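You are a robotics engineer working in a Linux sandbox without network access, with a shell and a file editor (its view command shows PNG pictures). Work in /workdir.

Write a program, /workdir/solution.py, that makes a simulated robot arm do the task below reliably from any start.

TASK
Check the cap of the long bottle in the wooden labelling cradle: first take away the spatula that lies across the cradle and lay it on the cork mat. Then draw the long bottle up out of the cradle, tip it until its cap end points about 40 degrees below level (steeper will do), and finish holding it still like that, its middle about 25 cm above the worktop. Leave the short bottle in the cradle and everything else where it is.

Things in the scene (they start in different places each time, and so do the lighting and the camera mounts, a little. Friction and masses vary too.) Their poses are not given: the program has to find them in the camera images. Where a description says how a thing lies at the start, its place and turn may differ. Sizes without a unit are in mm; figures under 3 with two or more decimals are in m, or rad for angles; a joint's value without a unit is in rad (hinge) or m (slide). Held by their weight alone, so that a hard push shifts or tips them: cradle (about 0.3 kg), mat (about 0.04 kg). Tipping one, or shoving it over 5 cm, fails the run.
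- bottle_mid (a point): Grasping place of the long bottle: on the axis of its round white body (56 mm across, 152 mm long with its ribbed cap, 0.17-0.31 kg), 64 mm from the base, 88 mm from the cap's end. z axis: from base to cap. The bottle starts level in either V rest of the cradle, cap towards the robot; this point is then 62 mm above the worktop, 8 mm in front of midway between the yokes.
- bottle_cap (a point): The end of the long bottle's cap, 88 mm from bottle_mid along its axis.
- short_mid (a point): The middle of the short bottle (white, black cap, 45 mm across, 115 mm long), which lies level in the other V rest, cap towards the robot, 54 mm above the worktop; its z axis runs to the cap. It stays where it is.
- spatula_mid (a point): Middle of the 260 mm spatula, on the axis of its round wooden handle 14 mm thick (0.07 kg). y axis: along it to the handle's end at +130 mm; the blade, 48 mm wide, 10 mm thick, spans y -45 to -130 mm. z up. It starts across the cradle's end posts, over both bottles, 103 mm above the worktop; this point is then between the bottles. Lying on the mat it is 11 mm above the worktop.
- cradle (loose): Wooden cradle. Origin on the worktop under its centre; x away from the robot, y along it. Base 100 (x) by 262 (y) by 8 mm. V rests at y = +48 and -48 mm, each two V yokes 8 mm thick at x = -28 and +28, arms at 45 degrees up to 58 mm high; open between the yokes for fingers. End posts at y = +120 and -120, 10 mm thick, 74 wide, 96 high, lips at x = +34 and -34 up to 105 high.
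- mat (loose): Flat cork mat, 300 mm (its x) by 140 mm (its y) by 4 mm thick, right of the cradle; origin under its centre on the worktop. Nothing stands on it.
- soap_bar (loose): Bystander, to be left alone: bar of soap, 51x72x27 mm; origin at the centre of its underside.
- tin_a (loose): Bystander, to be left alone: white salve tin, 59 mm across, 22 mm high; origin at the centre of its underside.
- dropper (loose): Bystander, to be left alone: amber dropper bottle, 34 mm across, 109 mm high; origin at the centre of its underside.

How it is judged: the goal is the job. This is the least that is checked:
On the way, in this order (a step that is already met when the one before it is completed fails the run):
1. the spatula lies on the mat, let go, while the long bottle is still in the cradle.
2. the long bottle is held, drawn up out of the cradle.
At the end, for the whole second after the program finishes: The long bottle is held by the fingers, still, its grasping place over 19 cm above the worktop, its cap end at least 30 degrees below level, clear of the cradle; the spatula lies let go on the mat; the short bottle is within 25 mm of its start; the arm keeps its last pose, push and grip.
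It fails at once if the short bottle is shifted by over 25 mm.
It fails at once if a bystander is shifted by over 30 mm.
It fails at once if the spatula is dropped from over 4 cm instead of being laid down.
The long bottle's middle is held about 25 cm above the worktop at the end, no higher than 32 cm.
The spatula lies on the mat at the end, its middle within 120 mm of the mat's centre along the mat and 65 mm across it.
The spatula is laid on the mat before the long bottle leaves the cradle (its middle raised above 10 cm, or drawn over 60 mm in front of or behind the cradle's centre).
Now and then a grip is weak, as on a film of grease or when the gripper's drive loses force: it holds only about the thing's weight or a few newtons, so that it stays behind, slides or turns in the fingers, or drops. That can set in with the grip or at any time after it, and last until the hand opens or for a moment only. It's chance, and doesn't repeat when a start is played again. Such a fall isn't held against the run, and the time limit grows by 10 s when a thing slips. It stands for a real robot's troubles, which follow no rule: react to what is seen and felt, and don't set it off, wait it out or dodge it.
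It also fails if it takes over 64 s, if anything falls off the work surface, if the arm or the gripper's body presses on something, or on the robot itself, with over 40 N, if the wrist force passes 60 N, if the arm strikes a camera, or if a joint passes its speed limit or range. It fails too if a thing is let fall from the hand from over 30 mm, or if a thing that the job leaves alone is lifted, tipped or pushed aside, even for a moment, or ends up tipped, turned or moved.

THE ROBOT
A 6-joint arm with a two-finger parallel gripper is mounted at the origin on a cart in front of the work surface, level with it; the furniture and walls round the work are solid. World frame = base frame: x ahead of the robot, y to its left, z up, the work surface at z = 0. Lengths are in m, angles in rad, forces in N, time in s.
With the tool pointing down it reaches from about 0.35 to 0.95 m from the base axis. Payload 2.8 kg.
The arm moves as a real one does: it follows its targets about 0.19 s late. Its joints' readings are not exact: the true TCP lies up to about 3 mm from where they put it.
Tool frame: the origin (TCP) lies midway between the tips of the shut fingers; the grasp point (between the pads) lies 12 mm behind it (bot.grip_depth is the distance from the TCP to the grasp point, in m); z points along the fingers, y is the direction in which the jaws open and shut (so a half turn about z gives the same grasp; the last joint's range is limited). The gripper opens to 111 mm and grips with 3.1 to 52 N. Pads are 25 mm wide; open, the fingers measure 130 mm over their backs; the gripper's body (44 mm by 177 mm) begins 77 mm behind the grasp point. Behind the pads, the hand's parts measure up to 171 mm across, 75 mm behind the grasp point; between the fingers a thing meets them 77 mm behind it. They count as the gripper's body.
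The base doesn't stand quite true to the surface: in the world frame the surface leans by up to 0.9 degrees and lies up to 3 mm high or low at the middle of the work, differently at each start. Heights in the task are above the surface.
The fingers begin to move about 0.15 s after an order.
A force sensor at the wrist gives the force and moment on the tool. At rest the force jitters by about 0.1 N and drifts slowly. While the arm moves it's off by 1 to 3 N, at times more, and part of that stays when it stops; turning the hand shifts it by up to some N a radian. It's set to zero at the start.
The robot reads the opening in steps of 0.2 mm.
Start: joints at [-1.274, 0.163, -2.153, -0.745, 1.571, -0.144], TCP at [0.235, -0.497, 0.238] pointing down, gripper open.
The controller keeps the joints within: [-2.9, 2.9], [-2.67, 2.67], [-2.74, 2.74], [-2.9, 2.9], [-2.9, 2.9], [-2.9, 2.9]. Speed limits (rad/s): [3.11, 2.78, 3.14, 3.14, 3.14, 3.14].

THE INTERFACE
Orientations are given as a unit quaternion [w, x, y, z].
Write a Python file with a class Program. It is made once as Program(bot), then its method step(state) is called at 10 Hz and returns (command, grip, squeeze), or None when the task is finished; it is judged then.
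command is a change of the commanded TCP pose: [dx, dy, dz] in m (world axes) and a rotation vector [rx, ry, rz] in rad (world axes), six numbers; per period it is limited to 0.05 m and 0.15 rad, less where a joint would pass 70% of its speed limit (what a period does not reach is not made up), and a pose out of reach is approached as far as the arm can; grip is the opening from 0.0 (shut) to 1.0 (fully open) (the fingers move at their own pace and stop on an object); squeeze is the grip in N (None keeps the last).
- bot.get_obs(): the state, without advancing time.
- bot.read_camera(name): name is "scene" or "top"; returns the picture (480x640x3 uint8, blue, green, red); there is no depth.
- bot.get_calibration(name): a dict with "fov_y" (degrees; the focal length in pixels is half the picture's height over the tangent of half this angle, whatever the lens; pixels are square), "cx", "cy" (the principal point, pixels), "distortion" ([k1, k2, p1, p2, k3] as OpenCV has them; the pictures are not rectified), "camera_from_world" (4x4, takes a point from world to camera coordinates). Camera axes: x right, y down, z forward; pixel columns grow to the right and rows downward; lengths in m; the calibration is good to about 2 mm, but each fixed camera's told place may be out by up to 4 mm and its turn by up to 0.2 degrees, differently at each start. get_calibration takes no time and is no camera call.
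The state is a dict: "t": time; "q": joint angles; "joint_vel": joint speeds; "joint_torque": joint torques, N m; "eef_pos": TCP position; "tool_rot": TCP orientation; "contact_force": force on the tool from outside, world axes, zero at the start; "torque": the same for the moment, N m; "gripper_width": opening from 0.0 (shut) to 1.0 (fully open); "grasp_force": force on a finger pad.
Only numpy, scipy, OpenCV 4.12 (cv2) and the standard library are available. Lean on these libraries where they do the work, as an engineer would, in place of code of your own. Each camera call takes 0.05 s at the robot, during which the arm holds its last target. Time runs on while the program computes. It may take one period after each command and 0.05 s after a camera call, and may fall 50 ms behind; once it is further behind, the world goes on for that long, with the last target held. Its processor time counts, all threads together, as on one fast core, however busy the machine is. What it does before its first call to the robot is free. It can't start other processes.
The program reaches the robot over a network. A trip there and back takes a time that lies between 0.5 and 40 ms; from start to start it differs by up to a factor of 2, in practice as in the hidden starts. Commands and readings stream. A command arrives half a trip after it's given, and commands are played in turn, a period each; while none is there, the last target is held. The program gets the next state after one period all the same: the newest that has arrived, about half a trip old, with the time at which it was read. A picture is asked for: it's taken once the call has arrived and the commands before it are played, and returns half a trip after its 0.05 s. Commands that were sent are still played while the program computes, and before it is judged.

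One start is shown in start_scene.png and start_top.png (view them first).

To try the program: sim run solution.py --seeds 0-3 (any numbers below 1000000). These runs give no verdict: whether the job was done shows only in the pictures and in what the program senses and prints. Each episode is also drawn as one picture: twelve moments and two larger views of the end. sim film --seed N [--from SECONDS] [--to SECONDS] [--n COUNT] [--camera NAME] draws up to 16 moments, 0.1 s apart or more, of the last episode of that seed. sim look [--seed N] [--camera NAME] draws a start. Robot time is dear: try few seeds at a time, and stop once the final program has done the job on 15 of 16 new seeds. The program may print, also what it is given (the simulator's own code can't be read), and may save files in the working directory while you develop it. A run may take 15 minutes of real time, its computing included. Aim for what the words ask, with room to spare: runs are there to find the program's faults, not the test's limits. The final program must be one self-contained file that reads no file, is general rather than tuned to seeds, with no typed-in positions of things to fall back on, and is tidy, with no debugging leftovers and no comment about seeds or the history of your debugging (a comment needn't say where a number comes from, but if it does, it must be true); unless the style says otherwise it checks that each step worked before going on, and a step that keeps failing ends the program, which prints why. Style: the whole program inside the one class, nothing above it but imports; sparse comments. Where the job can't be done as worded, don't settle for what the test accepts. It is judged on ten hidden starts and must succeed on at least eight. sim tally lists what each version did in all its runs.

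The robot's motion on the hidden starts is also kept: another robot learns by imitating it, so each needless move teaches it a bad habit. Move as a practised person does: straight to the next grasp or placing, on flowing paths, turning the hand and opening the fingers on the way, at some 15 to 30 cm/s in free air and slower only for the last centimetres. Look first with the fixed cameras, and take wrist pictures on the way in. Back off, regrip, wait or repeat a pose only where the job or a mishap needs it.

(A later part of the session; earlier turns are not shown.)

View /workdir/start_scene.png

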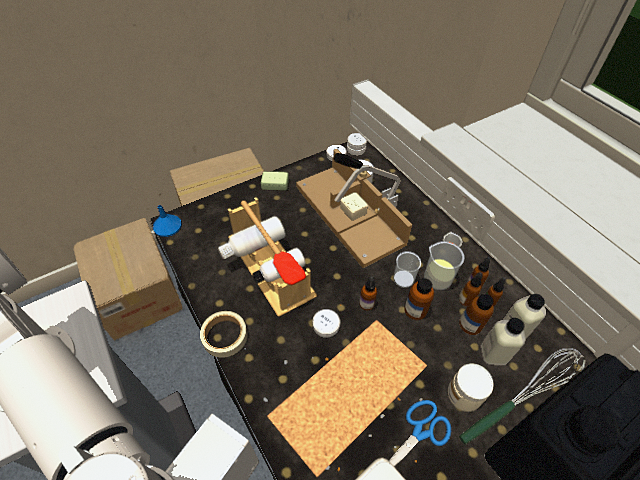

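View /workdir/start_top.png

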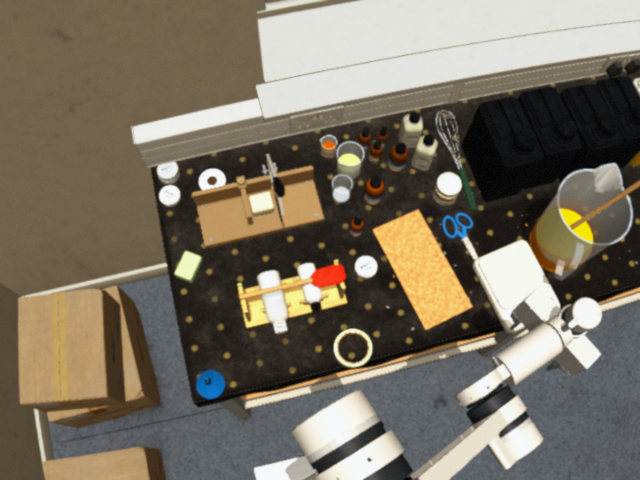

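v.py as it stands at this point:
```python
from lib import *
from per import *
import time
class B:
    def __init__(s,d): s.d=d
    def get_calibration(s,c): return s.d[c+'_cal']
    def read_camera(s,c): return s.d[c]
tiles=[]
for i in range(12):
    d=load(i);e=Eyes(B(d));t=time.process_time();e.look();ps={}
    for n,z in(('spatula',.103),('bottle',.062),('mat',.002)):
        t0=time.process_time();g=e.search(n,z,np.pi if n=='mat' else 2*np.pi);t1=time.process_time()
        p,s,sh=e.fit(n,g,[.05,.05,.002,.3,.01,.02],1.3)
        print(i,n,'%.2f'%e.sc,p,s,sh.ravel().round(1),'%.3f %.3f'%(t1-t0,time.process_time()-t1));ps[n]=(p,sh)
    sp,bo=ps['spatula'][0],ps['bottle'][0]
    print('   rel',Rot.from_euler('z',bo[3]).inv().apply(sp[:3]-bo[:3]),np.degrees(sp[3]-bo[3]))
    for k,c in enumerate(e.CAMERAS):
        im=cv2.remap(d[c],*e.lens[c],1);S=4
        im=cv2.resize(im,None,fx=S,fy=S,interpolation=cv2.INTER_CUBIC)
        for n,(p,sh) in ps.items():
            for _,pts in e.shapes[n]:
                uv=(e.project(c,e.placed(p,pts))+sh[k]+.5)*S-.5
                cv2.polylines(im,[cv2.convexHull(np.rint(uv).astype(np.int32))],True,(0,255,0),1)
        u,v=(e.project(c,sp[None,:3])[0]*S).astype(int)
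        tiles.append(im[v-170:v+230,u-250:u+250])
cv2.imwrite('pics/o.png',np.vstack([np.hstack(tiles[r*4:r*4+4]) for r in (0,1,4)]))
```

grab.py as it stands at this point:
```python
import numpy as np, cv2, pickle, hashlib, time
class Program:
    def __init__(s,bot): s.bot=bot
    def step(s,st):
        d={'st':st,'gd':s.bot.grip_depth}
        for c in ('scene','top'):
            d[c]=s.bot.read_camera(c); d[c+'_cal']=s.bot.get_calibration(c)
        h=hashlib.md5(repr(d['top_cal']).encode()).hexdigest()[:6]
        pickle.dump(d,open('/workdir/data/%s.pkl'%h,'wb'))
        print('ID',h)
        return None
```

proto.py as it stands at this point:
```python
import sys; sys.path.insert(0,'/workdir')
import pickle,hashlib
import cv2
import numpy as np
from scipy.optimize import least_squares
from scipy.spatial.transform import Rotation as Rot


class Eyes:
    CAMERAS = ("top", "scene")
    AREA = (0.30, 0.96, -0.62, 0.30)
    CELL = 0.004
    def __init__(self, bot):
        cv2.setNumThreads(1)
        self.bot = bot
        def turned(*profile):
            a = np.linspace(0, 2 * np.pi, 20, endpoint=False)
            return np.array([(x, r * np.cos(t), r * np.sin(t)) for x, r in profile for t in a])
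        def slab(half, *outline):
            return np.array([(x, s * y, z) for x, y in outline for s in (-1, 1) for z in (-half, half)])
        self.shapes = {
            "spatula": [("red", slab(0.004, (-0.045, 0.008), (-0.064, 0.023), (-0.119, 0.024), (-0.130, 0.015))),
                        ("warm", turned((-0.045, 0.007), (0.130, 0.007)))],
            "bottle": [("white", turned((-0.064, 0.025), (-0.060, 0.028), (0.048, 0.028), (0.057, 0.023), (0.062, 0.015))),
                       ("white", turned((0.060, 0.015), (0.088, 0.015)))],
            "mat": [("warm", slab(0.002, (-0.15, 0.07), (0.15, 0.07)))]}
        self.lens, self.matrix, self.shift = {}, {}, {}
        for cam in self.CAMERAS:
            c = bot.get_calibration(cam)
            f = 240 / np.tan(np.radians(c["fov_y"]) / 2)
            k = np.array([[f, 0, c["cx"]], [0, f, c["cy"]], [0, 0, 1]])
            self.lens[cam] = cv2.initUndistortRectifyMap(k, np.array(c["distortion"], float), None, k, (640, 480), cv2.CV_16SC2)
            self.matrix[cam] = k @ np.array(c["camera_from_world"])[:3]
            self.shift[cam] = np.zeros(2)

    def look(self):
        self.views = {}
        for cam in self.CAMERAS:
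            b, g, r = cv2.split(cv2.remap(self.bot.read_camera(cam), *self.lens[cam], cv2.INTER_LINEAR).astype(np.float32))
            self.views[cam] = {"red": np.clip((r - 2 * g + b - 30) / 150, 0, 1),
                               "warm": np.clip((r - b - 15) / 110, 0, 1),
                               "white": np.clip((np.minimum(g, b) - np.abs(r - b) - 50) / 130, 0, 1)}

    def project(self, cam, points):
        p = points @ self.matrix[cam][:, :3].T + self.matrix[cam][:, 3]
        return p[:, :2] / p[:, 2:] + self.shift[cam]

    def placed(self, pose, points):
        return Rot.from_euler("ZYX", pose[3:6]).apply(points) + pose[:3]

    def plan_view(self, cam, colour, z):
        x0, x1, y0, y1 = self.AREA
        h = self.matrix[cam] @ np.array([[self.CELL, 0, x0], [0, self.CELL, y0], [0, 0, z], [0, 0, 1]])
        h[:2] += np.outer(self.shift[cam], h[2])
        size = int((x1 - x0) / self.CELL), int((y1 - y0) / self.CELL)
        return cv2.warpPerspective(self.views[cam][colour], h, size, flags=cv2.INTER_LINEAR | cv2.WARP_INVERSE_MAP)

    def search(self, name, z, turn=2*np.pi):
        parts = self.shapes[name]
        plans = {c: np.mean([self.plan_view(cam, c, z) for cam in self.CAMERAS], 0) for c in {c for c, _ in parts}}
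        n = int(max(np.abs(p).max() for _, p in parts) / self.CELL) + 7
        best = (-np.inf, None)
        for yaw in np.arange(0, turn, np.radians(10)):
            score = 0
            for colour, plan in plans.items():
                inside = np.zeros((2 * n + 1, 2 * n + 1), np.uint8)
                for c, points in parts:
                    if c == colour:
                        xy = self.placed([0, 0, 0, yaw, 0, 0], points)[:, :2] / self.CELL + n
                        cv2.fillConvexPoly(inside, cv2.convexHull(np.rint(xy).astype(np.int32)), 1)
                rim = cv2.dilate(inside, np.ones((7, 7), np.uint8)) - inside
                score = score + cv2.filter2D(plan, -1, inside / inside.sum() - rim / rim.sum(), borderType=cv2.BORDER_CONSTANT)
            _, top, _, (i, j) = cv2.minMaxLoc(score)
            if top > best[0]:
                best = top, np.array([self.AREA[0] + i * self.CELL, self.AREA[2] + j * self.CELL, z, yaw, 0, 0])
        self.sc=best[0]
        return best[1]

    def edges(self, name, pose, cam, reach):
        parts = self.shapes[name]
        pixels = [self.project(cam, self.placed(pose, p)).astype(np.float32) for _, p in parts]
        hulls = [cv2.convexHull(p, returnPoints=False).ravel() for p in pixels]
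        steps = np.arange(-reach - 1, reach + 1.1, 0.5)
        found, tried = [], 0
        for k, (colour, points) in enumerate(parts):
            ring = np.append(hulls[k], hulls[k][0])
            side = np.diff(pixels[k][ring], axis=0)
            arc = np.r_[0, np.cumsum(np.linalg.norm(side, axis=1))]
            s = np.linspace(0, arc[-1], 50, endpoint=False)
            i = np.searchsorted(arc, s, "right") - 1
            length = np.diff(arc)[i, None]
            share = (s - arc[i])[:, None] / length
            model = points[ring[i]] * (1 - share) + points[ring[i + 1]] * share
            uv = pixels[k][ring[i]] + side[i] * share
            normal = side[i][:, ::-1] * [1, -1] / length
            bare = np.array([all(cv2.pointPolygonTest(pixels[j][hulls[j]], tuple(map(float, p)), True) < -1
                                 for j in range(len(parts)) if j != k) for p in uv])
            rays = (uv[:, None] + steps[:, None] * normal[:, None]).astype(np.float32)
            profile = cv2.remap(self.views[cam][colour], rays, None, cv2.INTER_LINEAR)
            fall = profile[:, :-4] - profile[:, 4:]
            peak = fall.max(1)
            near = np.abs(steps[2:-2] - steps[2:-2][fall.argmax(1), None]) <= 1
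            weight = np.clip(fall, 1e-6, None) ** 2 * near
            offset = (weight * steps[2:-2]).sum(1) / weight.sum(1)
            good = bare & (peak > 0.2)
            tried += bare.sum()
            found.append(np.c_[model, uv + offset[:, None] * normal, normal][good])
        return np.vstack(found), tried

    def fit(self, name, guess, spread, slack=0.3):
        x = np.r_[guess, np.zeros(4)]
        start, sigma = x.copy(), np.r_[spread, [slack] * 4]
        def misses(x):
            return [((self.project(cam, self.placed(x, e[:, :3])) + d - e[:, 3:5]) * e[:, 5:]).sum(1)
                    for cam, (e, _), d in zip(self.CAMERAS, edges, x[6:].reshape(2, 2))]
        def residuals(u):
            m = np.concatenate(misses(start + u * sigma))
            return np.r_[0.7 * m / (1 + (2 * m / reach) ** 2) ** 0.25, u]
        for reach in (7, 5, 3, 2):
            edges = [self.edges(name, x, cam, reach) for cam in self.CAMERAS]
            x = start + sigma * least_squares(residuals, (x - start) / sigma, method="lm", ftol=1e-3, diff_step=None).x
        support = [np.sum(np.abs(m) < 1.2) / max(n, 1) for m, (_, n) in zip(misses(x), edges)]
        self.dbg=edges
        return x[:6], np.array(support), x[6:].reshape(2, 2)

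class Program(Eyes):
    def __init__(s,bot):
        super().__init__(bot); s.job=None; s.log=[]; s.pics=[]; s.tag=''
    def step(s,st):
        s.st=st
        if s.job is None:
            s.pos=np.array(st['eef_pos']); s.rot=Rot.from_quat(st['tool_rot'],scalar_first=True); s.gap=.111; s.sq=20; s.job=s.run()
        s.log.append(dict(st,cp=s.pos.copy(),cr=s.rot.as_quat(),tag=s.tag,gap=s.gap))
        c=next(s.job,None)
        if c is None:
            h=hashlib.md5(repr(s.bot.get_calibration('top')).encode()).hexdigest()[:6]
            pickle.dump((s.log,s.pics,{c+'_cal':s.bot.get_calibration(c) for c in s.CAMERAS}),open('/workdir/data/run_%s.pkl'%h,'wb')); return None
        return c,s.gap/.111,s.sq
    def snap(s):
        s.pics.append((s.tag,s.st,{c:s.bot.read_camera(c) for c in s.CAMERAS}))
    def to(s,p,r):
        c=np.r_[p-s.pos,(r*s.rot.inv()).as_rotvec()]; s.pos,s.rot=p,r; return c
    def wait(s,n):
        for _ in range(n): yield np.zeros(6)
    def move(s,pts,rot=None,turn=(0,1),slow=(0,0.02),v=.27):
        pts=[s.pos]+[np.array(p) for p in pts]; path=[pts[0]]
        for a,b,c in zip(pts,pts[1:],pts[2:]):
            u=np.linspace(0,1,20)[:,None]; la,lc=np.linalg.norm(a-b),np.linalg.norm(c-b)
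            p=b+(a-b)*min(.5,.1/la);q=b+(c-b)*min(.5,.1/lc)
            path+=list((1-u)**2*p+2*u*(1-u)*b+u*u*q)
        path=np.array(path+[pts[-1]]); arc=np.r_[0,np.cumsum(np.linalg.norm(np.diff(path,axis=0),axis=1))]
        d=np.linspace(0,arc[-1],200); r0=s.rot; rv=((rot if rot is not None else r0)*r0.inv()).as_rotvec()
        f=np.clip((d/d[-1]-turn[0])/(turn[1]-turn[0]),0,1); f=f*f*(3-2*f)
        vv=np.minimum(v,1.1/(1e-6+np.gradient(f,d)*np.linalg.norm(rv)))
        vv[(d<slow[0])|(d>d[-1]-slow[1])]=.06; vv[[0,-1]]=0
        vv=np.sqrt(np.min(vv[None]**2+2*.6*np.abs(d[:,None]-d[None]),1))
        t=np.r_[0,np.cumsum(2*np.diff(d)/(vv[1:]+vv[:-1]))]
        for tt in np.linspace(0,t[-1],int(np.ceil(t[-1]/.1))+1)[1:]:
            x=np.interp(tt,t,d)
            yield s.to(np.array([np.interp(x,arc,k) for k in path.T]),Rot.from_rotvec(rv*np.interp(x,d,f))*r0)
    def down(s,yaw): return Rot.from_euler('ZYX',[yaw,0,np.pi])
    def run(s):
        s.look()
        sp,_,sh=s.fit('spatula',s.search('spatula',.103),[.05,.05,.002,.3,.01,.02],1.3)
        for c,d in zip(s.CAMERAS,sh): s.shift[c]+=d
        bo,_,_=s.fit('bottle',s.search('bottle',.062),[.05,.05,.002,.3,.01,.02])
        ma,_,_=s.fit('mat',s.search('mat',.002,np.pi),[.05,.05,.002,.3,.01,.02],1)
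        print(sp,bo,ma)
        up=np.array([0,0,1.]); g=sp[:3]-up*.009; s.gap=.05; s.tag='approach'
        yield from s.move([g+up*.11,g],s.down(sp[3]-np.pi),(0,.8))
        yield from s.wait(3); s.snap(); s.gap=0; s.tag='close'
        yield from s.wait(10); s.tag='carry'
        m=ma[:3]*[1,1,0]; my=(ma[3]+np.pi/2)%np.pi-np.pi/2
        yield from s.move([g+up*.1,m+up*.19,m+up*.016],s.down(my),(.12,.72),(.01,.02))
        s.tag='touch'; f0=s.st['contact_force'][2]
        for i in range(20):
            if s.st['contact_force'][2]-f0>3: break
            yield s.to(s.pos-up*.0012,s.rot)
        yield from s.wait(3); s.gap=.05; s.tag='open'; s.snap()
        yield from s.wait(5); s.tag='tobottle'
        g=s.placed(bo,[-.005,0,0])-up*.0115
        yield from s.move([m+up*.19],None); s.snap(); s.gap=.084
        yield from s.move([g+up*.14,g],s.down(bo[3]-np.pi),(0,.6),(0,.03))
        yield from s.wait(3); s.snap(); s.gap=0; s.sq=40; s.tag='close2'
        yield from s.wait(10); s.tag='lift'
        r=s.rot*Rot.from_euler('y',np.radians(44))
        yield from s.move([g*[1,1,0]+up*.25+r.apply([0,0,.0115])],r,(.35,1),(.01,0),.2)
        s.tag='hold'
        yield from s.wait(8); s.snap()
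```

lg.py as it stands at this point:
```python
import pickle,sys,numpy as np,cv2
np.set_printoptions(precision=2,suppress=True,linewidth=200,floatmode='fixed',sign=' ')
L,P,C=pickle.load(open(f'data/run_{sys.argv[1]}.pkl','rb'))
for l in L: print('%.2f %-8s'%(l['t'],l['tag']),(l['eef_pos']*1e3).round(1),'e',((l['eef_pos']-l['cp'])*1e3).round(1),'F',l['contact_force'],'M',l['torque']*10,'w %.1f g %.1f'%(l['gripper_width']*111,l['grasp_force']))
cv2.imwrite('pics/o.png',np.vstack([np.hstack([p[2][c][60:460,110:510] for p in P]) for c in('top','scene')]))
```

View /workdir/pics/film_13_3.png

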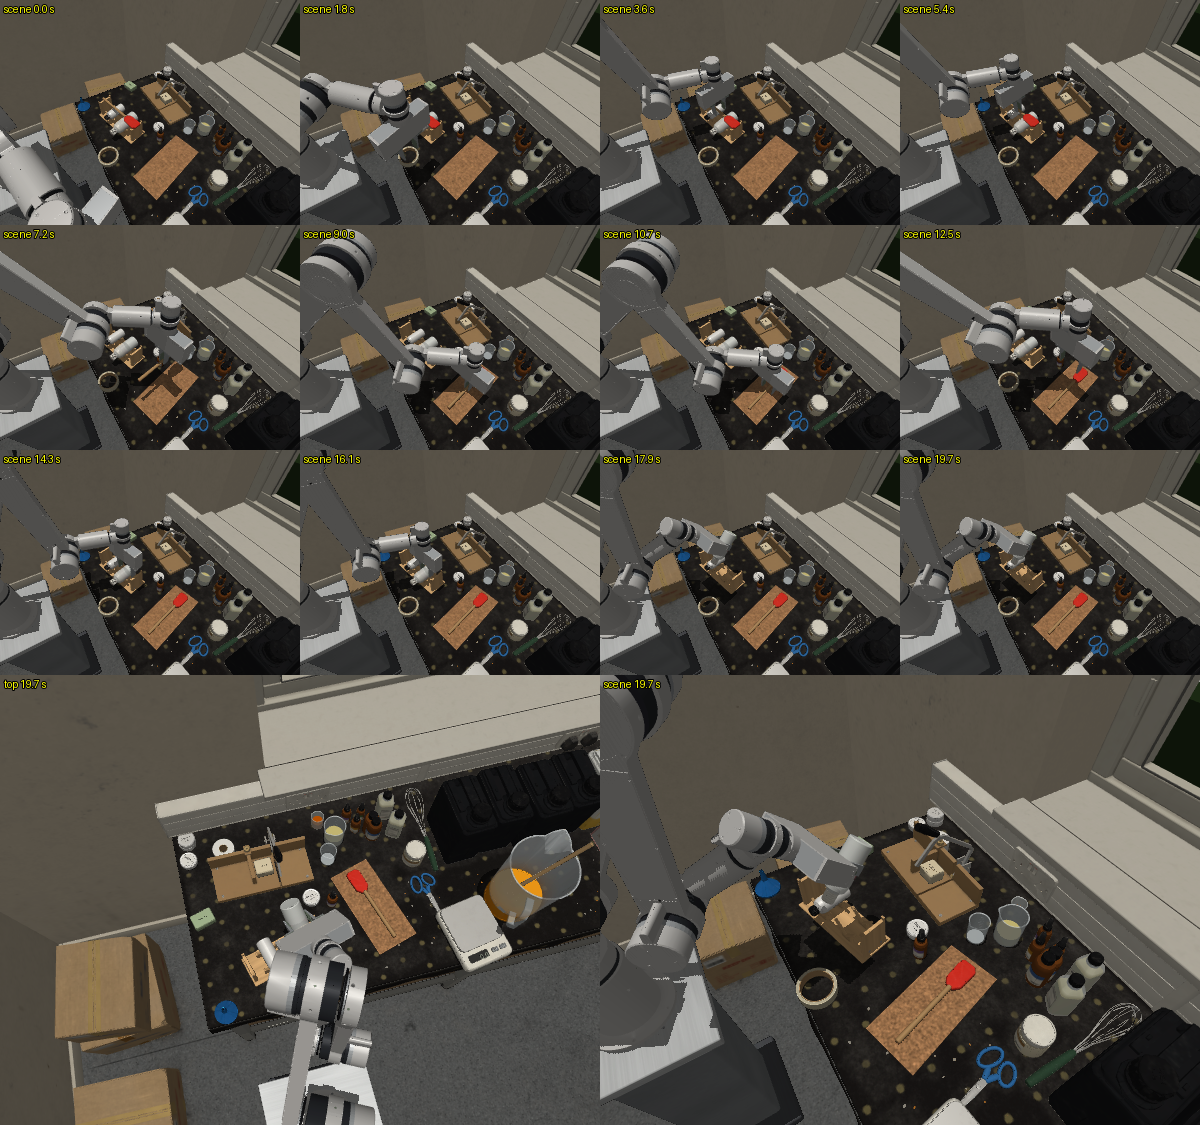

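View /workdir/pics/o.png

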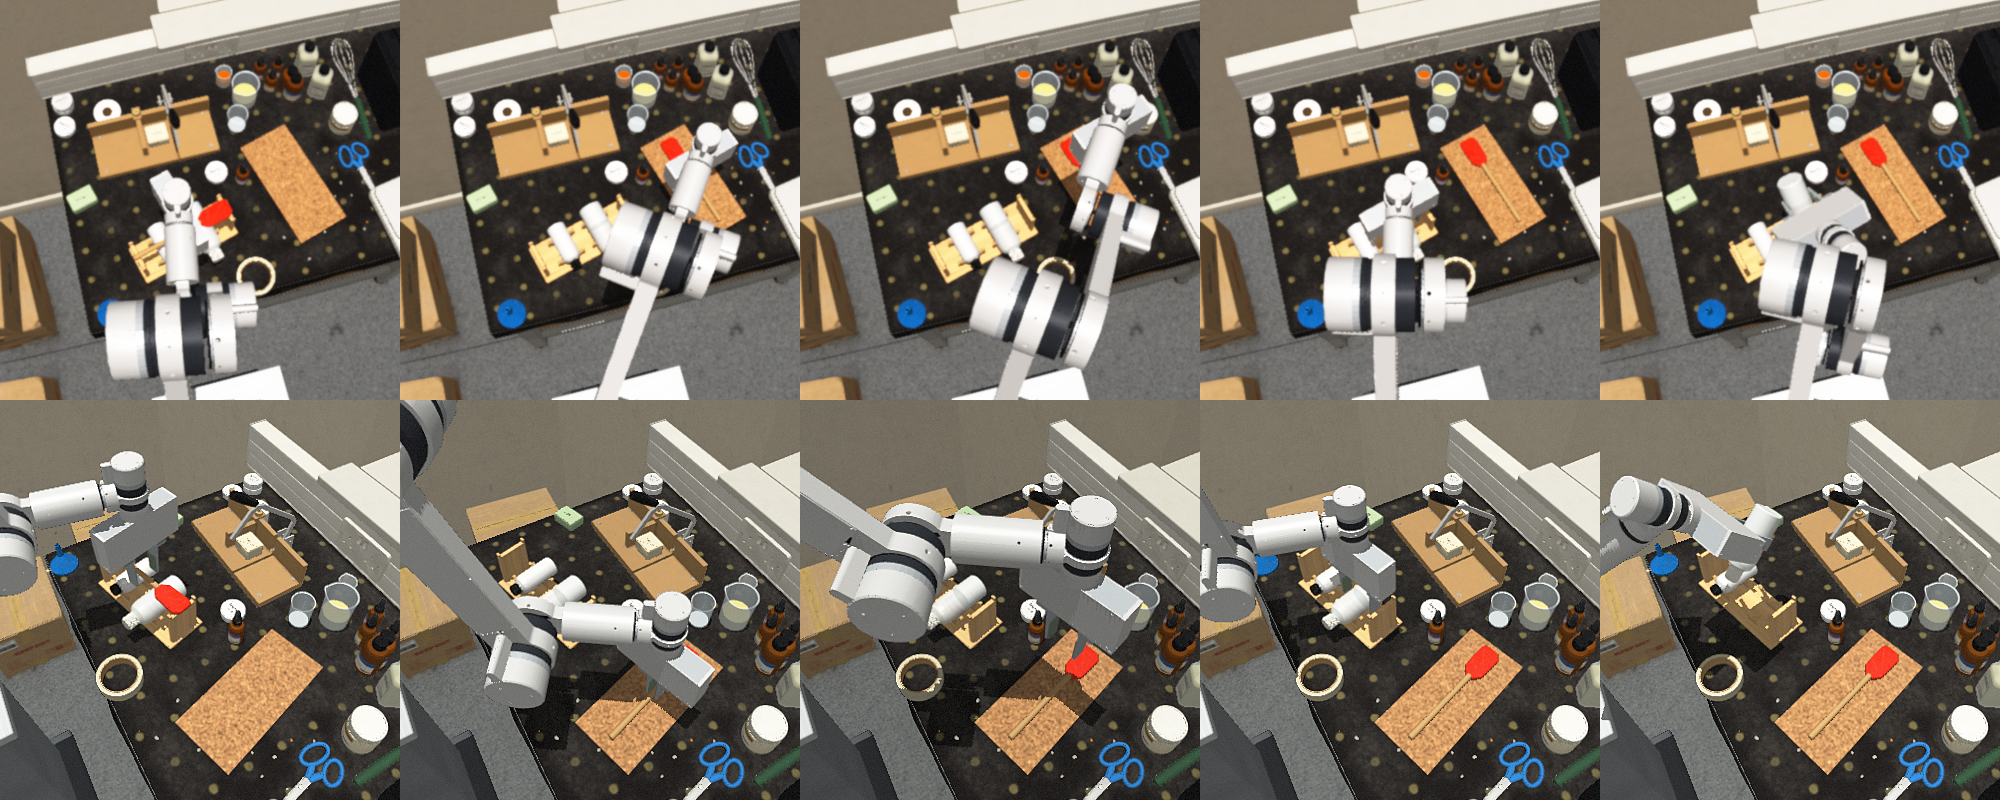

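```bash
cd /workdir; cat > v.py <<'E'
import pickle,cv2,numpy as np
L,P,C=pickle.load(open('data/run_f829d5.pkl','rb'))
z=lambda im,u,v:cv2.resize(im[v-90:v+90,u-90:u+90],None,fx=3.5,fy=3.5,interpolation=cv2.INTER_CUBIC)
cv2.imwrite('pics/o.png',np.vstack([np.hstack([z(P[4][2]['top'],320,270),z(P[4][2]['scene'],260,200),z(P[3][2]['scene'],260,220)]),np.hstack([z(P[0][2]['scene'],260,200),z(P[1][2]['scene'],360,320),z(P[2][2]['scene'],380,260)])]))
for p in P: print(p[0],p[1]['q'].round(2))
E
python3 v.py
```

View /workdir/pics/o.png

```text
approach [-0.18  0.48 -2.41 -1.32  1.57  1.12]
open [-0.62  0.89 -1.88 -1.21  1.57 -0.9 ]
tobottle [-0.62  0.51 -1.85 -0.79  1.57 -0.9 ]
tobottle [-0.26  0.65 -2.36 -1.44  1.57 -0.53]
hold [-0.47  0.66 -2.65 -2.35  2.06 -0.58]
```

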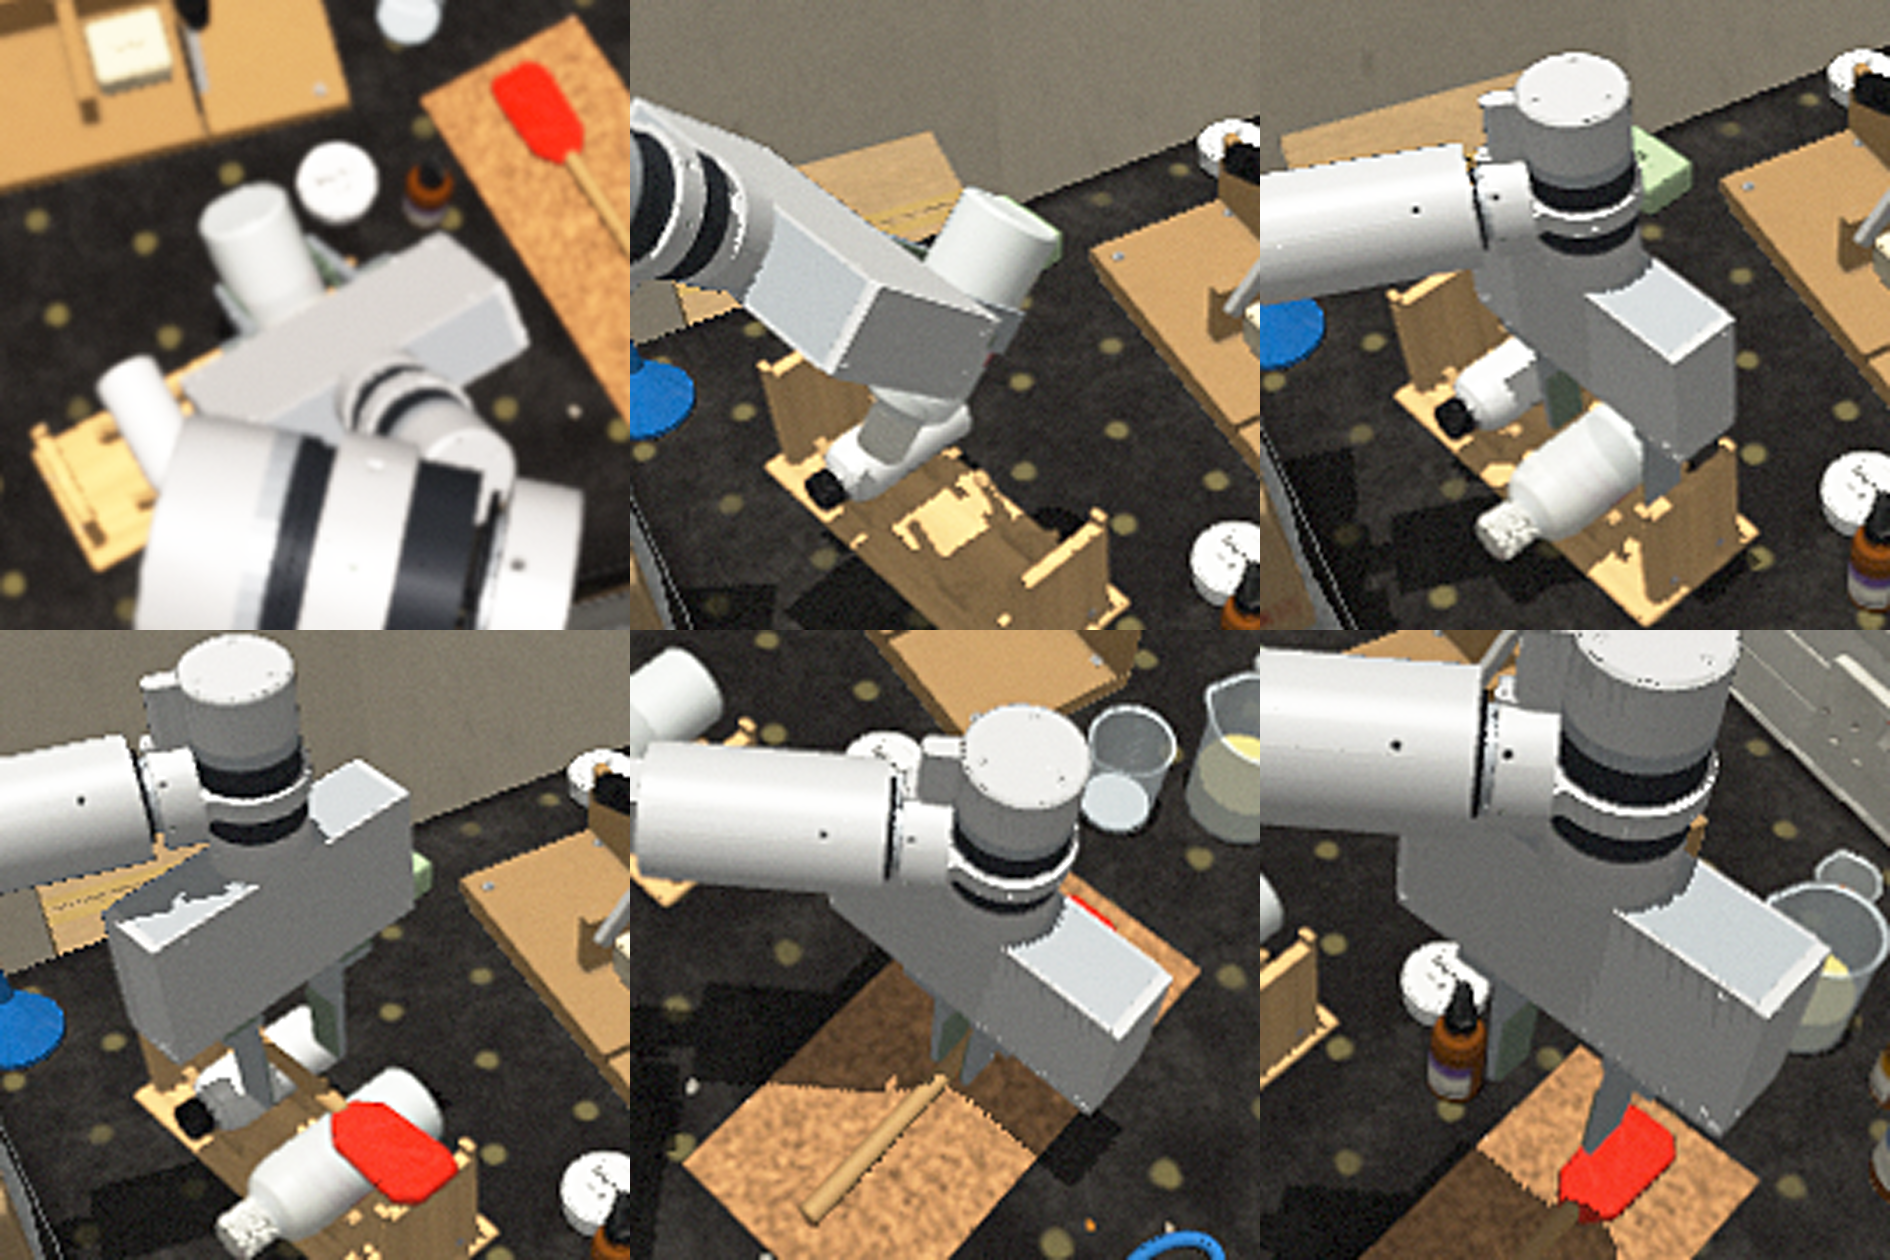

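```bash
cd /workdir; cat > kin.py <<'E'
import pickle,numpy as np
from scipy.spatial.transform import Rotation as R
from scipy.optimize import least_squares
np.set_printoptions(precision=3,suppress=True,linewidth=200)
L,_,_=pickle.load(open('data/run_f829d5.pkl','rb'))
def chain(q):
    r1=R.from_euler('z',q[0]);r2=r1*R.from_euler('y',q[1]);r3=r2*R.from_euler('y',-q[2]);r4=r3*R.from_euler('y',q[3])
    r5=r4*R.from_euler('z',q[4]-np.pi/2);r6=r5*R.from_euler('y',np.pi/2)*R.from_euler('z',q[5]+np.pi)
    return r1,r2,r3,r4,r5,r6
def A(q):
    r1,r2,r3,r4,r5,r6=chain(q)
    return np.c_[[0,0,1],r1.apply([1,0,0]),r1.apply([0,1,0]),r2.apply([0,0,1]),r2.apply([1,0,0]),r3.apply([0,0,1]),r3.apply([1,0,0]),r4.apply([0,0,1]),r4.apply([1,0,0]),r5.apply([1,0,0]),r5.apply([0,1,0])]
M=np.vstack([A(l['q']) for l in L]);b=np.concatenate([l['eef_pos'] for l in L])
p=np.linalg.lstsq(M,b,rcond=1e-4)[0]
def ik(pos,rot,q0=np.array([-.2,.6,-2.2,-1.5,1.57,0])):
    return least_squares(lambda q:np.r_[A(q)@p-pos,.3*(chain(q)[5]*rot.inv()).as_rotvec()],q0).x
if __name__=='__main__':
    print(p,np.abs(M@p-b).max(),max((chain(l['q'])[5]*R.from_quat(l['tool_rot'],scalar_first=True).inv()).magnitude() for l in L))
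    for x in(.5,.55,.58,.62,.66):
      for yaw in(-.35,0,.35):
        for t in (44,-44):
          r=R.from_euler('ZYX',[yaw,0,np.pi])*R.from_euler('y',t,degrees=True)
          print(x,yaw,t,ik(np.array([x,0,.245]),r))
    for x in(.36,.4,.45,.5): print(x,ik(np.array([x,0,.015]),R.from_euler('ZYX',[0,0,np.pi])),ik(np.array([x,0,.2]),R.from_euler('ZYX',[0,0,np.pi])))
E
python3 kin.py
```

```text
[0.297 0.    0.079 0.416 0.    0.351 0.    0.219 0.    0.232 0.   ] 6.661338147750939e-16 8.147177455129821e-16
0.5 -0.35 44 [-0.069  0.767 -2.68  -2.624  1.377  0.205]
0.5 -0.35 -44 [-0.206  0.395 -1.519  0.419  1.671  0.104]
0.5 0 44 [-0.236  0.797 -2.718 -2.698  1.734 -0.171]
0.5 0 -44 [-0.12   0.413 -1.493  0.43   1.488 -0.087]
0.5 0.35 44 [-0.383  0.678 -2.738 -2.468  2.054 -0.575]
0.5 0.35 -44 [-0.037  0.389 -1.545  0.366  1.306 -0.285]
0.55 -0.35 44 [-0.06   0.716 -2.538 -2.43   1.371  0.211]
0.55 -0.35 -44 [-0.191  0.511 -1.341  0.48   1.681  0.115]
0.55 0 44 [-0.205  0.731 -2.572 -2.489  1.713 -0.148]
0.55 0 -44 [-0.112  0.53  -1.309  0.497  1.493 -0.08 ]
0.55 0.35 44 [-0.336  0.646 -2.585 -2.302  2.026 -0.532]
0.55 0.35 -44 [-0.034  0.504 -1.368  0.429  1.307 -0.283]
0.58 -0.35 44 [-0.056  0.708 -2.453 -2.336  1.368  0.214]
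0.58 -0.35 -44 [-0.184  0.584 -1.222  0.526  1.686  0.12 ]
0.58 0 44 [-0.19   0.718 -2.485 -2.391  1.702 -0.138]
0.58 0 -44 [-0.107  0.605 -1.185  0.546  1.497 -0.077]
0.58 0.35 44 [-0.312  0.646 -2.495 -2.222  2.012 -0.511]
0.58 0.35 -44 [-0.033  0.576 -1.25   0.476  1.308 -0.282]
0.62 -0.35 44 [-0.051  0.713 -2.337 -2.225  1.365  0.218]
0.62 -0.35 -44 [-0.174  0.688 -1.043  0.6    1.693  0.127]
0.62 0 44 [-0.173  0.718 -2.368 -2.276  1.691 -0.125]
0.62 0 -44 [-0.101  0.712 -0.999  0.626  1.5   -0.073]
0.62 0.35 44 [-0.286  0.661 -2.376 -2.126  1.996 -0.488]
0.62 0.35 -44 [-0.031  0.679 -1.074  0.549  1.31  -0.281]
0.66 -0.35 44 [-0.047  0.73  -2.22  -2.124  1.362  0.221]
0.66 -0.35 -44 [-0.165  0.807 -0.828  0.695  1.699  0.133]
0.66 0 44 [-0.159  0.733 -2.25  -2.173  1.681 -0.115]
0.66 0 -44 [-0.097  0.836 -0.77   0.73   1.504 -0.07 ]
0.66 0.35 44 [-0.263  0.686 -2.255 -2.038  1.982 -0.469]
0.66 0.35 -44 [-0.03   0.795 -0.864  0.643  1.311 -0.279]
0.36 [-0.222  1.006 -2.812 -2.247  1.571 -0.222] [-0.222 -0.216 -2.675 -0.888  1.571 -0.222]
0.4 [-0.199  0.869 -2.699 -1.997  1.571 -0.199] [-0.199 -0.092 -2.587 -0.925  1.571 -0.199]
0.45 [-0.177  0.791 -2.558 -1.778  1.571 -0.177] [-0.177  0.035 -2.467 -0.932  1.571 -0.177]
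0.5 [-0.159  0.767 -2.415 -1.611  1.571 -0.159] [-0.159  0.145 -2.339 -0.913  1.571 -0.159]
```

```bash
cd /workdir; cat > solution.py <<'E'
import cv2
import numpy as np
from scipy.optimize import least_squares
from scipy.spatial.transform import Rotation as Rot


class Program:
    """Lays the spatula on the mat, then lifts the long bottle and holds it cap down.

    A thing's pose is (x, y, z, yaw, pitch, roll). Its x axis runs to the handle's end or
    to the cap, so a positive pitch lowers that end.
    """

    class Failed(Exception):
        pass

    CAMERAS = ("top", "scene")
    AREA = (0.30, 0.96, -0.62, 0.30)  # x and y range searched
    CELL = 0.004
    UP = np.array([0.0, 0.0, 1.0])
    STROKE = 0.111
    SPEED, SLOW, ACCEL, TURN_RATE = 0.27, 0.06, 0.6, 1.1
    TRAVEL_Z = 0.21
    HOLD_Z, HOLD_REACH, HOLD_TILT = 0.25, 0.60, np.radians(44)
    TRIES = 4
    # along: where on the axis to grip; depth: how far the tips go below the axis.
    GRIPS = {"spatula": dict(width=0.014, gap=0.046, squeeze=25.0, along=-0.015, depth=0.010),
             "bottle": dict(width=0.056, gap=0.084, squeeze=40.0, along=-0.005, depth=0.014)}
    # Standard deviations of a guessed pose.
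    LEVEL = (0.05, 0.05, 0.002, 0.3, 0.01, 0.02)
    LOOSE = (0.05, 0.05, 0.03, 0.3, 0.3, 0.3)
    IN_HAND = (0.02, 0.02, 0.01, 0.03, 0.3, 0.1)

    def __init__(self, bot):
        cv2.setNumThreads(1)
        self.bot = bot
        # Each shape is a list of convex parts with their colours.
        self.shapes = {
            "spatula": [("red", self.slab(0.004, (-0.045, 0.008), (-0.064, 0.023), (-0.119, 0.024), (-0.130, 0.015))),
                        ("warm", self.turned((-0.045, 0.007), (0.130, 0.007)))],
            "bottle": [("white", self.turned((-0.064, 0.025), (-0.060, 0.028), (0.048, 0.028),
                                             (0.057, 0.023), (0.062, 0.015))),
                       ("white", self.turned((0.060, 0.015), (0.088, 0.015)))],
            "mat": [("warm", self.slab(0.002, (-0.15, 0.07), (0.15, 0.07)))]}
        self.lens, self.matrix, self.shift = {}, {}, {}
        for cam in self.CAMERAS:
            cal = bot.get_calibration(cam)
            f = 240 / np.tan(np.radians(cal["fov_y"]) / 2)
            k = np.array([[f, 0, cal["cx"]], [0, f, cal["cy"]], [0, 0, 1]])
            self.lens[cam] = cv2.initUndistortRectifyMap(
                k, np.array(cal["distortion"], float), None, k, (640, 480), cv2.CV_16SC2)
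            self.matrix[cam] = k @ np.array(cal["camera_from_world"])[:3]
            self.shift[cam] = np.zeros(2)
        self.gap, self.squeeze = self.STROKE, None
        self.job = self.run()

    def step(self, state):
        self.state = state
        try:
            return next(self.job), self.gap / self.STROKE, self.squeeze
        except StopIteration:
            return None
        except self.Failed as reason:
            print("Stopped:", reason)
            return None

    # ---- The job ----

    def run(self):
        self.pos, self.rot = self.tool_pose(self.state)
        self.home = self.pos
        spatula, bottle, mat = self.survey()
        for _ in range(self.TRIES):
            if (yield from self.pick("spatula", spatula)) and (yield from self.lay_spatula(spatula, mat)):
                break
            spatula = yield from self.find_again("spatula", spatula)
        for _ in range(self.TRIES):
            if (yield from self.pick("bottle", bottle)) and (yield from self.tip_bottle(bottle)):
                print("Done: the spatula is on the mat and the bottle is held cap down.")
                return
            bottle = yield from self.find_again("bottle", bottle)

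    def survey(self):
        self.look()
        poses = []
        for name, z, slack in (("spatula", 0.103, 1.3), ("bottle", 0.062, 0.3), ("mat", 0.002, 1.0)):
            pose, support, shifts = self.fit(name, self.search(name, z), self.LEVEL, slack)
            if support < 0.4:
                raise self.Failed(f"cannot see the {name}")
            if name == "spatula":  # its known height brings the two cameras into agreement
                self.shift = shifts
            poses.append(pose)
        return poses

    def pick(self, name, pose):
        grip = self.GRIPS[name]
        target = self.placed(pose, [grip["along"], 0, 0]) - grip["depth"] * self.UP
        self.gap, self.squeeze = grip["gap"], grip["squeeze"]
        route = [self.at(target, max(0.19, target[2] + 0.11)), target]
        if self.pos[2] < 0.15:
            route.insert(0, self.at(self.pos, 0.19))
        yield from self.move(route, self.pointing_down(pose[3]), turn=(0.1, 0.75), slow=(0, 0.02))
        yield from self.pause(1)
        self.gap = 0.0
        for _ in range(12):
            yield from self.pause(1)
            if self.state["grasp_force"] > 0.5 * self.squeeze:
                break
        return self.holds(name)

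    def lay_spatula(self, spatula, mat):
        rot = self.pointing_down(mat[3])
        spot = self.at(mat[:3], 0.012)
        route = [self.at(self.pos, self.TRAVEL_Z), self.at(spot, self.TRAVEL_Z), spot]
        if not (yield from self.move(route, rot, turn=(0.13, 0.72), slow=(0.008, 0.012),
                                     stop=lambda: not self.holds("spatula"))):
            return False
        yield from self.touch_down(0.025)
        self.gap = 0.04
        yield from self.pause(3)
        return True

    def tip_bottle(self, bottle):
        rot = self.rot * Rot.from_euler("y", self.HOLD_TILT)
        centre = self.at(self.pos, 0)
        centre *= max(1, self.HOLD_REACH / np.linalg.norm(centre))
        end = self.at(centre, self.HOLD_Z) + rot.apply([0, 0, 0.014])
        lost = lambda: not self.holds("bottle")
        if not (yield from self.move([self.at(self.pos, 0.19), end], rot, turn=(0.3, 1), slow=(0.008, 0), stop=lost)):
            return False
        yield from self.pause(4)
        self.look()
        yield from self.pause(4)
        self.look()
        return self.holds("bottle")

    def find_again(self, name, last):
        print(f"The {name} slipped at {self.state['t']:.1f} s.")
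        yield from self.pause(10)
        self.look()
        raise self.Failed("lost")

    # ---- Moving ----

    def move(self, route, rot=None, turn=(0, 1), slow=(0, 0), speed=SPEED, stop=None):
        """Follows the route with rounded corners, turning over the given share of it.

        slow: lengths at the start and the end that are taken slowly. False if stop() cut it short.
        """
        corners = [self.pos, *route]
        path = [self.pos]
        u = np.linspace(0, 1, 20)[:, None]
        for a, b, c in zip(corners, corners[1:], corners[2:]):
            p, q = (b + (e - b) * min(0.5, 0.09 / (np.linalg.norm(e - b) + 1e-9)) for e in (a, c))
            path.extend((1 - u) ** 2 * p + 2 * u * (1 - u) * b + u ** 2 * q)
        path = np.array(path + [corners[-1]])
        arc = np.r_[0, np.cumsum(np.linalg.norm(np.diff(path, axis=0), axis=1) + 1e-6)]
        s = np.linspace(0, arc[-1], 200)
        start = self.rot
        swing = np.zeros(3) if rot is None else (rot * start.inv()).as_rotvec()
        share = np.interp(s / s[-1], turn, (0, 1))
        share = share ** 2 * (3 - 2 * share)
        v = np.minimum(speed, self.TURN_RATE / (np.gradient(share, s) * np.linalg.norm(swing) + 1e-6))
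        v = np.where((s < slow[0]) | (s > s[-1] - slow[1]), np.minimum(v, self.SLOW), v)
        v[[0, -1]] = 0
        v = np.sqrt(np.min(v ** 2 + 2 * self.ACCEL * np.abs(s[:, None] - s), axis=1))
        t = np.r_[0, np.cumsum(2 * np.diff(s) / (v[1:] + v[:-1]))]
        for here in np.interp(np.linspace(0, t[-1], int(t[-1] / 0.1) + 2)[1:], t, s):
            if stop and stop():
                return False
            yield self.command(np.array([np.interp(here, arc, axis) for axis in path.T]),
                               Rot.from_rotvec(swing * np.interp(here, s, share)) * start)
        return True

    def touch_down(self, travel):
        """Sinks until the hand or its load meets something, then takes the pressure off."""
        for _ in range(int(travel / 0.002)):
            yield self.command(self.pos - 0.002 * self.UP, self.rot)
            if self.state["contact_force"][2] > 2.5:
                yield self.command(self.at(self.pos, self.state["eef_pos"][2] + 0.0005), self.rot)
                return True
        return False

    def command(self, pos, rot):
        change = np.r_[pos - self.pos, (rot * self.rot.inv()).as_rotvec()]
        self.pos, self.rot = pos, rot
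        return change

    def pause(self, periods):
        for _ in range(periods):
            yield np.zeros(6)

    def pointing_down(self, yaw):
        """Of the two hand orientations that line up with yaw, the one nearer the present one."""
        options = [Rot.from_euler("ZYX", [yaw + half, 0, np.pi]) for half in (0, np.pi)]
        return min(options, key=lambda r: (r * self.rot.inv()).magnitude())

    def holds(self, name):
        return abs(self.state["gripper_width"] * self.STROKE - self.GRIPS[name]["width"]) < 0.006

    @staticmethod
    def tool_pose(state):
        return np.array(state["eef_pos"]), Rot.from_quat(state["tool_rot"], scalar_first=True)

    @staticmethod
    def at(point, z):
        return np.array([point[0], point[1], z])

    # ---- Seeing ----

    def look(self, cameras=CAMERAS):
        """Takes pictures, splits them into colours and notes what the hand covers."""
        self.views = {}
        for cam in cameras:
            picture = cv2.remap(self.bot.read_camera(cam), *self.lens[cam], cv2.INTER_LINEAR)
            state = self.bot.get_obs()
            b, g, r = cv2.split(picture.astype(np.float32))
            pos, rot = self.tool_pose(state)
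            finger = state["gripper_width"] * self.STROKE / 2 + 0.006
            hand = np.zeros((480, 640), np.uint8)
            for centre, half in (((0, 0, -0.135), (0.027, 0.093, 0.052)), ((0, 0, -0.23), (0.042, 0.042, 0.06)),
                                 ((0, finger, -0.045), (0.016, 0.010, 0.048)),
                                 ((0, -finger, -0.045), (0.016, 0.010, 0.048))):
                box = self.slab(half[2], (-half[0], half[1]), half[:2]) + centre
                self.paint(hand, self.project(cam, rot.apply(box) + pos))
            self.views[cam] = {"red": np.clip((r - 2 * g + b - 30) / 150, 0, 1),
                               "warm": np.clip((r - b - 15) / 110, 0, 1),
                               "white": np.clip((np.minimum(g, b) - np.abs(r - b) - 50) / 130, 0, 1),
                               "hand": hand}

    def plan_view(self, colour, z):
        """The colour as seen by the cameras on the level plane at height z."""
        x0, x1, y0, y1 = self.AREA
        plane = np.array([[self.CELL, 0, x0], [0, self.CELL, y0], [0, 0, z], [0, 0, 1]])
        size = int((x1 - x0) / self.CELL), int((y1 - y0) / self.CELL)
        return np.mean([cv2.warpPerspective(view[colour], self.matrix[cam] @ plane, size,
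                                            flags=cv2.INTER_LINEAR | cv2.WARP_INVERSE_MAP)
                        for cam, view in self.views.items()], axis=0)

    def search(self, name, z):
        """Coarse pose of a thing that lies level at height z, by template matching."""
        parts = self.shapes[name]
        plans = {colour: self.plan_view(colour, z) for colour in dict(parts)}
        half = int(max(np.abs(points).max() for _, points in parts) / self.CELL) + 7
        matches = []
        for yaw in np.radians(np.arange(0, 360, 10)):
            score = 0
            for colour, plan in plans.items():
                inside = np.zeros((2 * half + 1, 2 * half + 1), np.uint8)
                for points in (p for c, p in parts if c == colour):
                    self.paint(inside, self.placed([0, 0, 0, yaw, 0, 0], points)[:, :2] / self.CELL + half)
                rim = cv2.dilate(inside, np.ones((7, 7), np.uint8)) - inside
                score += cv2.filter2D(plan, -1, inside / inside.sum() - rim / rim.sum(),
                                      borderType=cv2.BORDER_CONSTANT)
            _, best, _, (i, j) = cv2.minMaxLoc(score)
            matches.append((best, self.AREA[0] + i * self.CELL, self.AREA[2] + j * self.CELL, z, yaw, 0, 0))
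        return np.array(max(matches)[1:])

    def edges(self, name, pose, cam, reach):
        """Edges within reach pixels of the outline: rows of model point, pixel and normal.

        Also returns the number of outline points that were in view.
        """
        parts, view = self.shapes[name], self.views[cam]
        pixels = [self.project(cam, self.placed(pose, points)).astype(np.float32) for _, points in parts]
        steps = np.arange(-reach - 1, reach + 1.1, 0.5)
        rows, in_view = [], 0
        for k, (colour, points) in enumerate(parts):
            ring = cv2.convexHull(pixels[k], returnPoints=False).ravel()
            ring = np.append(ring, ring[0])
            sides = np.diff(pixels[k][ring], axis=0)
            arc = np.r_[0, np.cumsum(np.linalg.norm(sides, axis=1))]
            s = np.linspace(0, arc[-1], 50, endpoint=False)
            i = np.searchsorted(arc, s, "right") - 1
            length = np.diff(arc)[i, None]
            share = (s - arc[i])[:, None] / length
            model = points[ring[i]] * (1 - share) + points[ring[i + 1]] * share
            uv = pixels[k][ring[i]] + sides[i] * share
            normal = sides[i][:, ::-1] * [1, -1] / length
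            covered = view["hand"].copy()
            for other in pixels[:k] + pixels[k + 1:]:
                self.paint(covered, other)
            bare = cv2.remap(covered, uv[None].astype(np.float32), None, cv2.INTER_NEAREST)[0] == 0
            rays = (uv[:, None] + steps[:, None] * normal[:, None]).astype(np.float32)
            profile = cv2.remap(view[colour], rays, None, cv2.INTER_LINEAR)
            fall, middle = profile[:, :-4] - profile[:, 4:], steps[2:-2]
            weight = np.clip(fall, 1e-6, None) ** 2 * (np.abs(middle - middle[fall.argmax(1), None]) <= 1)
            offset = weight @ middle / weight.sum(1)
            rows.append(np.c_[model, uv + offset[:, None] * normal, normal][bare & (fall.max(1) > 0.2)])
            in_view += bare.sum()
        return np.vstack(rows), in_view

    def fit(self, name, guess, spread, slack=0.3):
        """Fits the outline to the pictures, each of which may be shifted by about slack pixels.

        Returns the pose, the share of the outline that was confirmed, and the shifts.
        """
        x = start = np.r_[guess, np.zeros(2 * len(self.views))]
        sigma = np.r_[spread, np.full(2 * len(self.views), slack)]

        def misses(x):
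            return np.concatenate([
                np.sum((self.project(cam, self.placed(x, e[:, :3])) + shift - e[:, 3:5]) * e[:, 5:], axis=1)
                for cam, (e, _), shift in zip(self.views, found, x[6:].reshape(-1, 2))])

        def residuals(u):
            miss = misses(start + u * sigma)
            return np.r_[0.7 * miss / (1 + (2 * miss / reach) ** 2) ** 0.25, u]

        for reach in (7, 5, 3, 2):
            found = [self.edges(name, x, cam, reach) for cam in self.views]
            x = start + sigma * least_squares(residuals, (x - start) / sigma, method="lm", ftol=1e-3).x
        support = np.sum(np.abs(misses(x)) < 1.2) / (sum(count for _, count in found) + 10)
        return x[:6], support, dict(zip(self.views, x[6:].reshape(-1, 2)))

    def project(self, cam, points):
        p = points @ self.matrix[cam][:, :3].T + self.matrix[cam][:, 3]
        return p[:, :2] / p[:, 2:] + self.shift[cam]

    @staticmethod
    def placed(pose, points):
        return Rot.from_euler("ZYX", pose[3:6]).apply(points) + pose[:3]

    @staticmethod
    def paint(mask, pixels):
        cv2.fillConvexPoly(mask, cv2.convexHull(np.rint(pixels).astype(np.int32)), 1)

    @staticmethod
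    def turned(*profile):
        """Points of a round body about x, from (x, radius) pairs."""
        angles = np.linspace(0, 2 * np.pi, 20, endpoint=False)
        return np.array([(x, r * np.cos(a), r * np.sin(a)) for x, r in profile for a in angles])

    @staticmethod
    def slab(half_height, *outline):
        """Corners of a flat body, from (x, half width) pairs."""
        return np.array([(x, side * y, z) for x, y in outline for side in (-1, 1)
                         for z in (-half_height, half_height)])
E
cat > mk.py <<'E'
import sys
# builds dev.py: the solution plus logging, and an optional injected fault
src=open('solution.py').read().replace('class Program:','class Base:')
src+='''

import pickle,hashlib
class Spy:
    def __init__(s,b,o): s.b,s.o=b,o
    def __getattr__(s,n): return getattr(s.b,n)
    def read_camera(s,c):
        im=s.b.read_camera(c); s.o.pics.append((c,im,s.b.get_obs(),s.o.state)); return im
class Program(Base):
    def __init__(s,bot):
        s.log,s.pics,s.fits=[],[],[]; super().__init__(Spy(bot,s))
        s.h=hashlib.md5(repr(bot.get_calibration('top')).encode()).hexdigest()[:6]; s.ft=None
    def fit(s,name,*a,**k):
        r=super().fit(name,*a,**k); s.fits.append((len(s.pics),name,r[0],r[1],dict(s.shift),list(s.views))); return r
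    def step(s,st):
        out=super().step(st)
        g=s.job; tag=[]
        while g is not None: tag.append(g.gi_code.co_name); g=g.gi_yieldfrom
        s.tag='/'.join(tag[1:])
        s.log.append(dict(st,cp=s.pos.copy(),tag=s.tag,gap=s.gap))
        if out is None:
            pickle.dump((s.log,s.pics,{c:s.bot.get_calibration(c) for c in s.CAMERAS},s.fits),open('/workdir/data/run_%s.pkl'%s.h,'wb')); print('ID',s.h)
            return None
        return s.fault(st,out)
    def fault(s,st,out):
'''+(open(sys.argv[1]).read() if len(sys.argv)>1 else '        return out\n')
open('dev.py','w').write(src)
E
cat > lg.py <<'E'
import pickle,sys,numpy as np,cv2
np.set_printoptions(precision=2,suppress=True,linewidth=200,floatmode='fixed',sign=' ')
L,P,C,F=pickle.load(open(f'data/run_{sys.argv[1]}.pkl','rb'))
a,b=(float(x) for x in sys.argv[2:4])
for l in L:
  if a<=l['t']<=b: print('%.2f %-24s'%(l['t'],l['tag'][:24]),'%4.0f %4.0f %5.1f'%tuple(l['eef_pos']*1e3),'F %5.1f %5.1f %5.1f'%tuple(l['contact_force']),'M %5.2f %5.2f %5.2f'%tuple(l['torque']),'w %.1f g %.1f'%(l['gripper_width']*111,l['grasp_force']))
E
python3 mk.py; sim run dev.py --seeds 0-7
```

```text
seed 0: ran (13.95 s, 0.33 s of it while the program computed)
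  peaks (forces smoothed over 0.04 s; joint_speed as a share of its limit): {'wrist_N': 50.26, 'joint_speed': 0.34}
  printed:
    The bottle slipped at 11.5 s.
    Stopped: lost
    ID fdcd7e
seed 1: ran (16.59 s, 0.37 s of it while the program computed)
  peaks (forces smoothed over 0.04 s; joint_speed as a share of its limit): {'wrist_N': 24.97, 'joint_speed': 0.59}
  printed:
    Done: the spatula is on the mat and the bottle is held cap down.
    ID 2d49ef
seed 2: ran (14.57 s, 0.34 s of it while the program computed)
  peaks (forces smoothed over 0.04 s; joint_speed as a share of its limit): {'wrist_N': 37.08, 'joint_speed': 0.36}
  printed:
    The bottle slipped at 12.1 s.
    Stopped: lost
    ID 9e06d1
seed 3: ran (15.67 s, 0.35 s of it while the program computed)
  peaks (forces smoothed over 0.04 s; joint_speed as a share of its limit): {'wrist_N': 8.63, 'joint_speed': 0.67}
  printed:
    Done: the spatula is on the mat and the bottle is held cap down.
    ID f829d5
seed 4: ran (14.49 s, 0.33 s of it while the program computed)
  peaks (forces smoothed over 0.04 s; joint_speed as a share of its limit): {'wrist_N': 28.52, 'joint_speed': 0.36}
  printed:
    The bottle slipped at 12.0 s.
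    Stopped: lost
    ID a42e87
seed 5: stopped at 11.72 s: the force at the wrist passed 60 N (11.72 s, 0.35 s of it while the program computed)
  peaks (forces smoothed over 0.04 s; joint_speed as a share of its limit): {'wrist_N': 67.88, 'joint_speed': 0.28}
seed 6: ran (15.94 s, 0.37 s of it while the program computed)
  peaks (forces smoothed over 0.04 s; joint_speed as a share of its limit): {'wrist_N': 28.35, 'joint_speed': 0.68}
  printed:
    Done: the spatula is on the mat and the bottle is held cap down.
    ID 59bc5f
seed 7: stopped at 11.23 s: the force at the wrist passed 60 N (11.23 s, 0.3 s of it while the program computed)
  peaks (forces smoothed over 0.04 s; joint_speed as a share of its limit): {'wrist_N': 64.48, 'joint_speed': 0.34}
seed 0 drawn, picture: /workdir/pics/film_21_0.png
seed 1 drawn, picture: /workdir/pics/film_21_1.png
seed 2 drawn, picture: /workdir/pics/film_21_2.png
seed 3 drawn, picture: /workdir/pics/film_21_3.png
seed 4 drawn, picture: /workdir/pics/film_21_4.png
seed 5 drawn, picture: /workdir/pics/film_21_5.png
seed 6 drawn, picture: /workdir/pics/film_21_6.png
seed 7 drawn, picture: /workdir/pics/film_21_7.png
8 run
```

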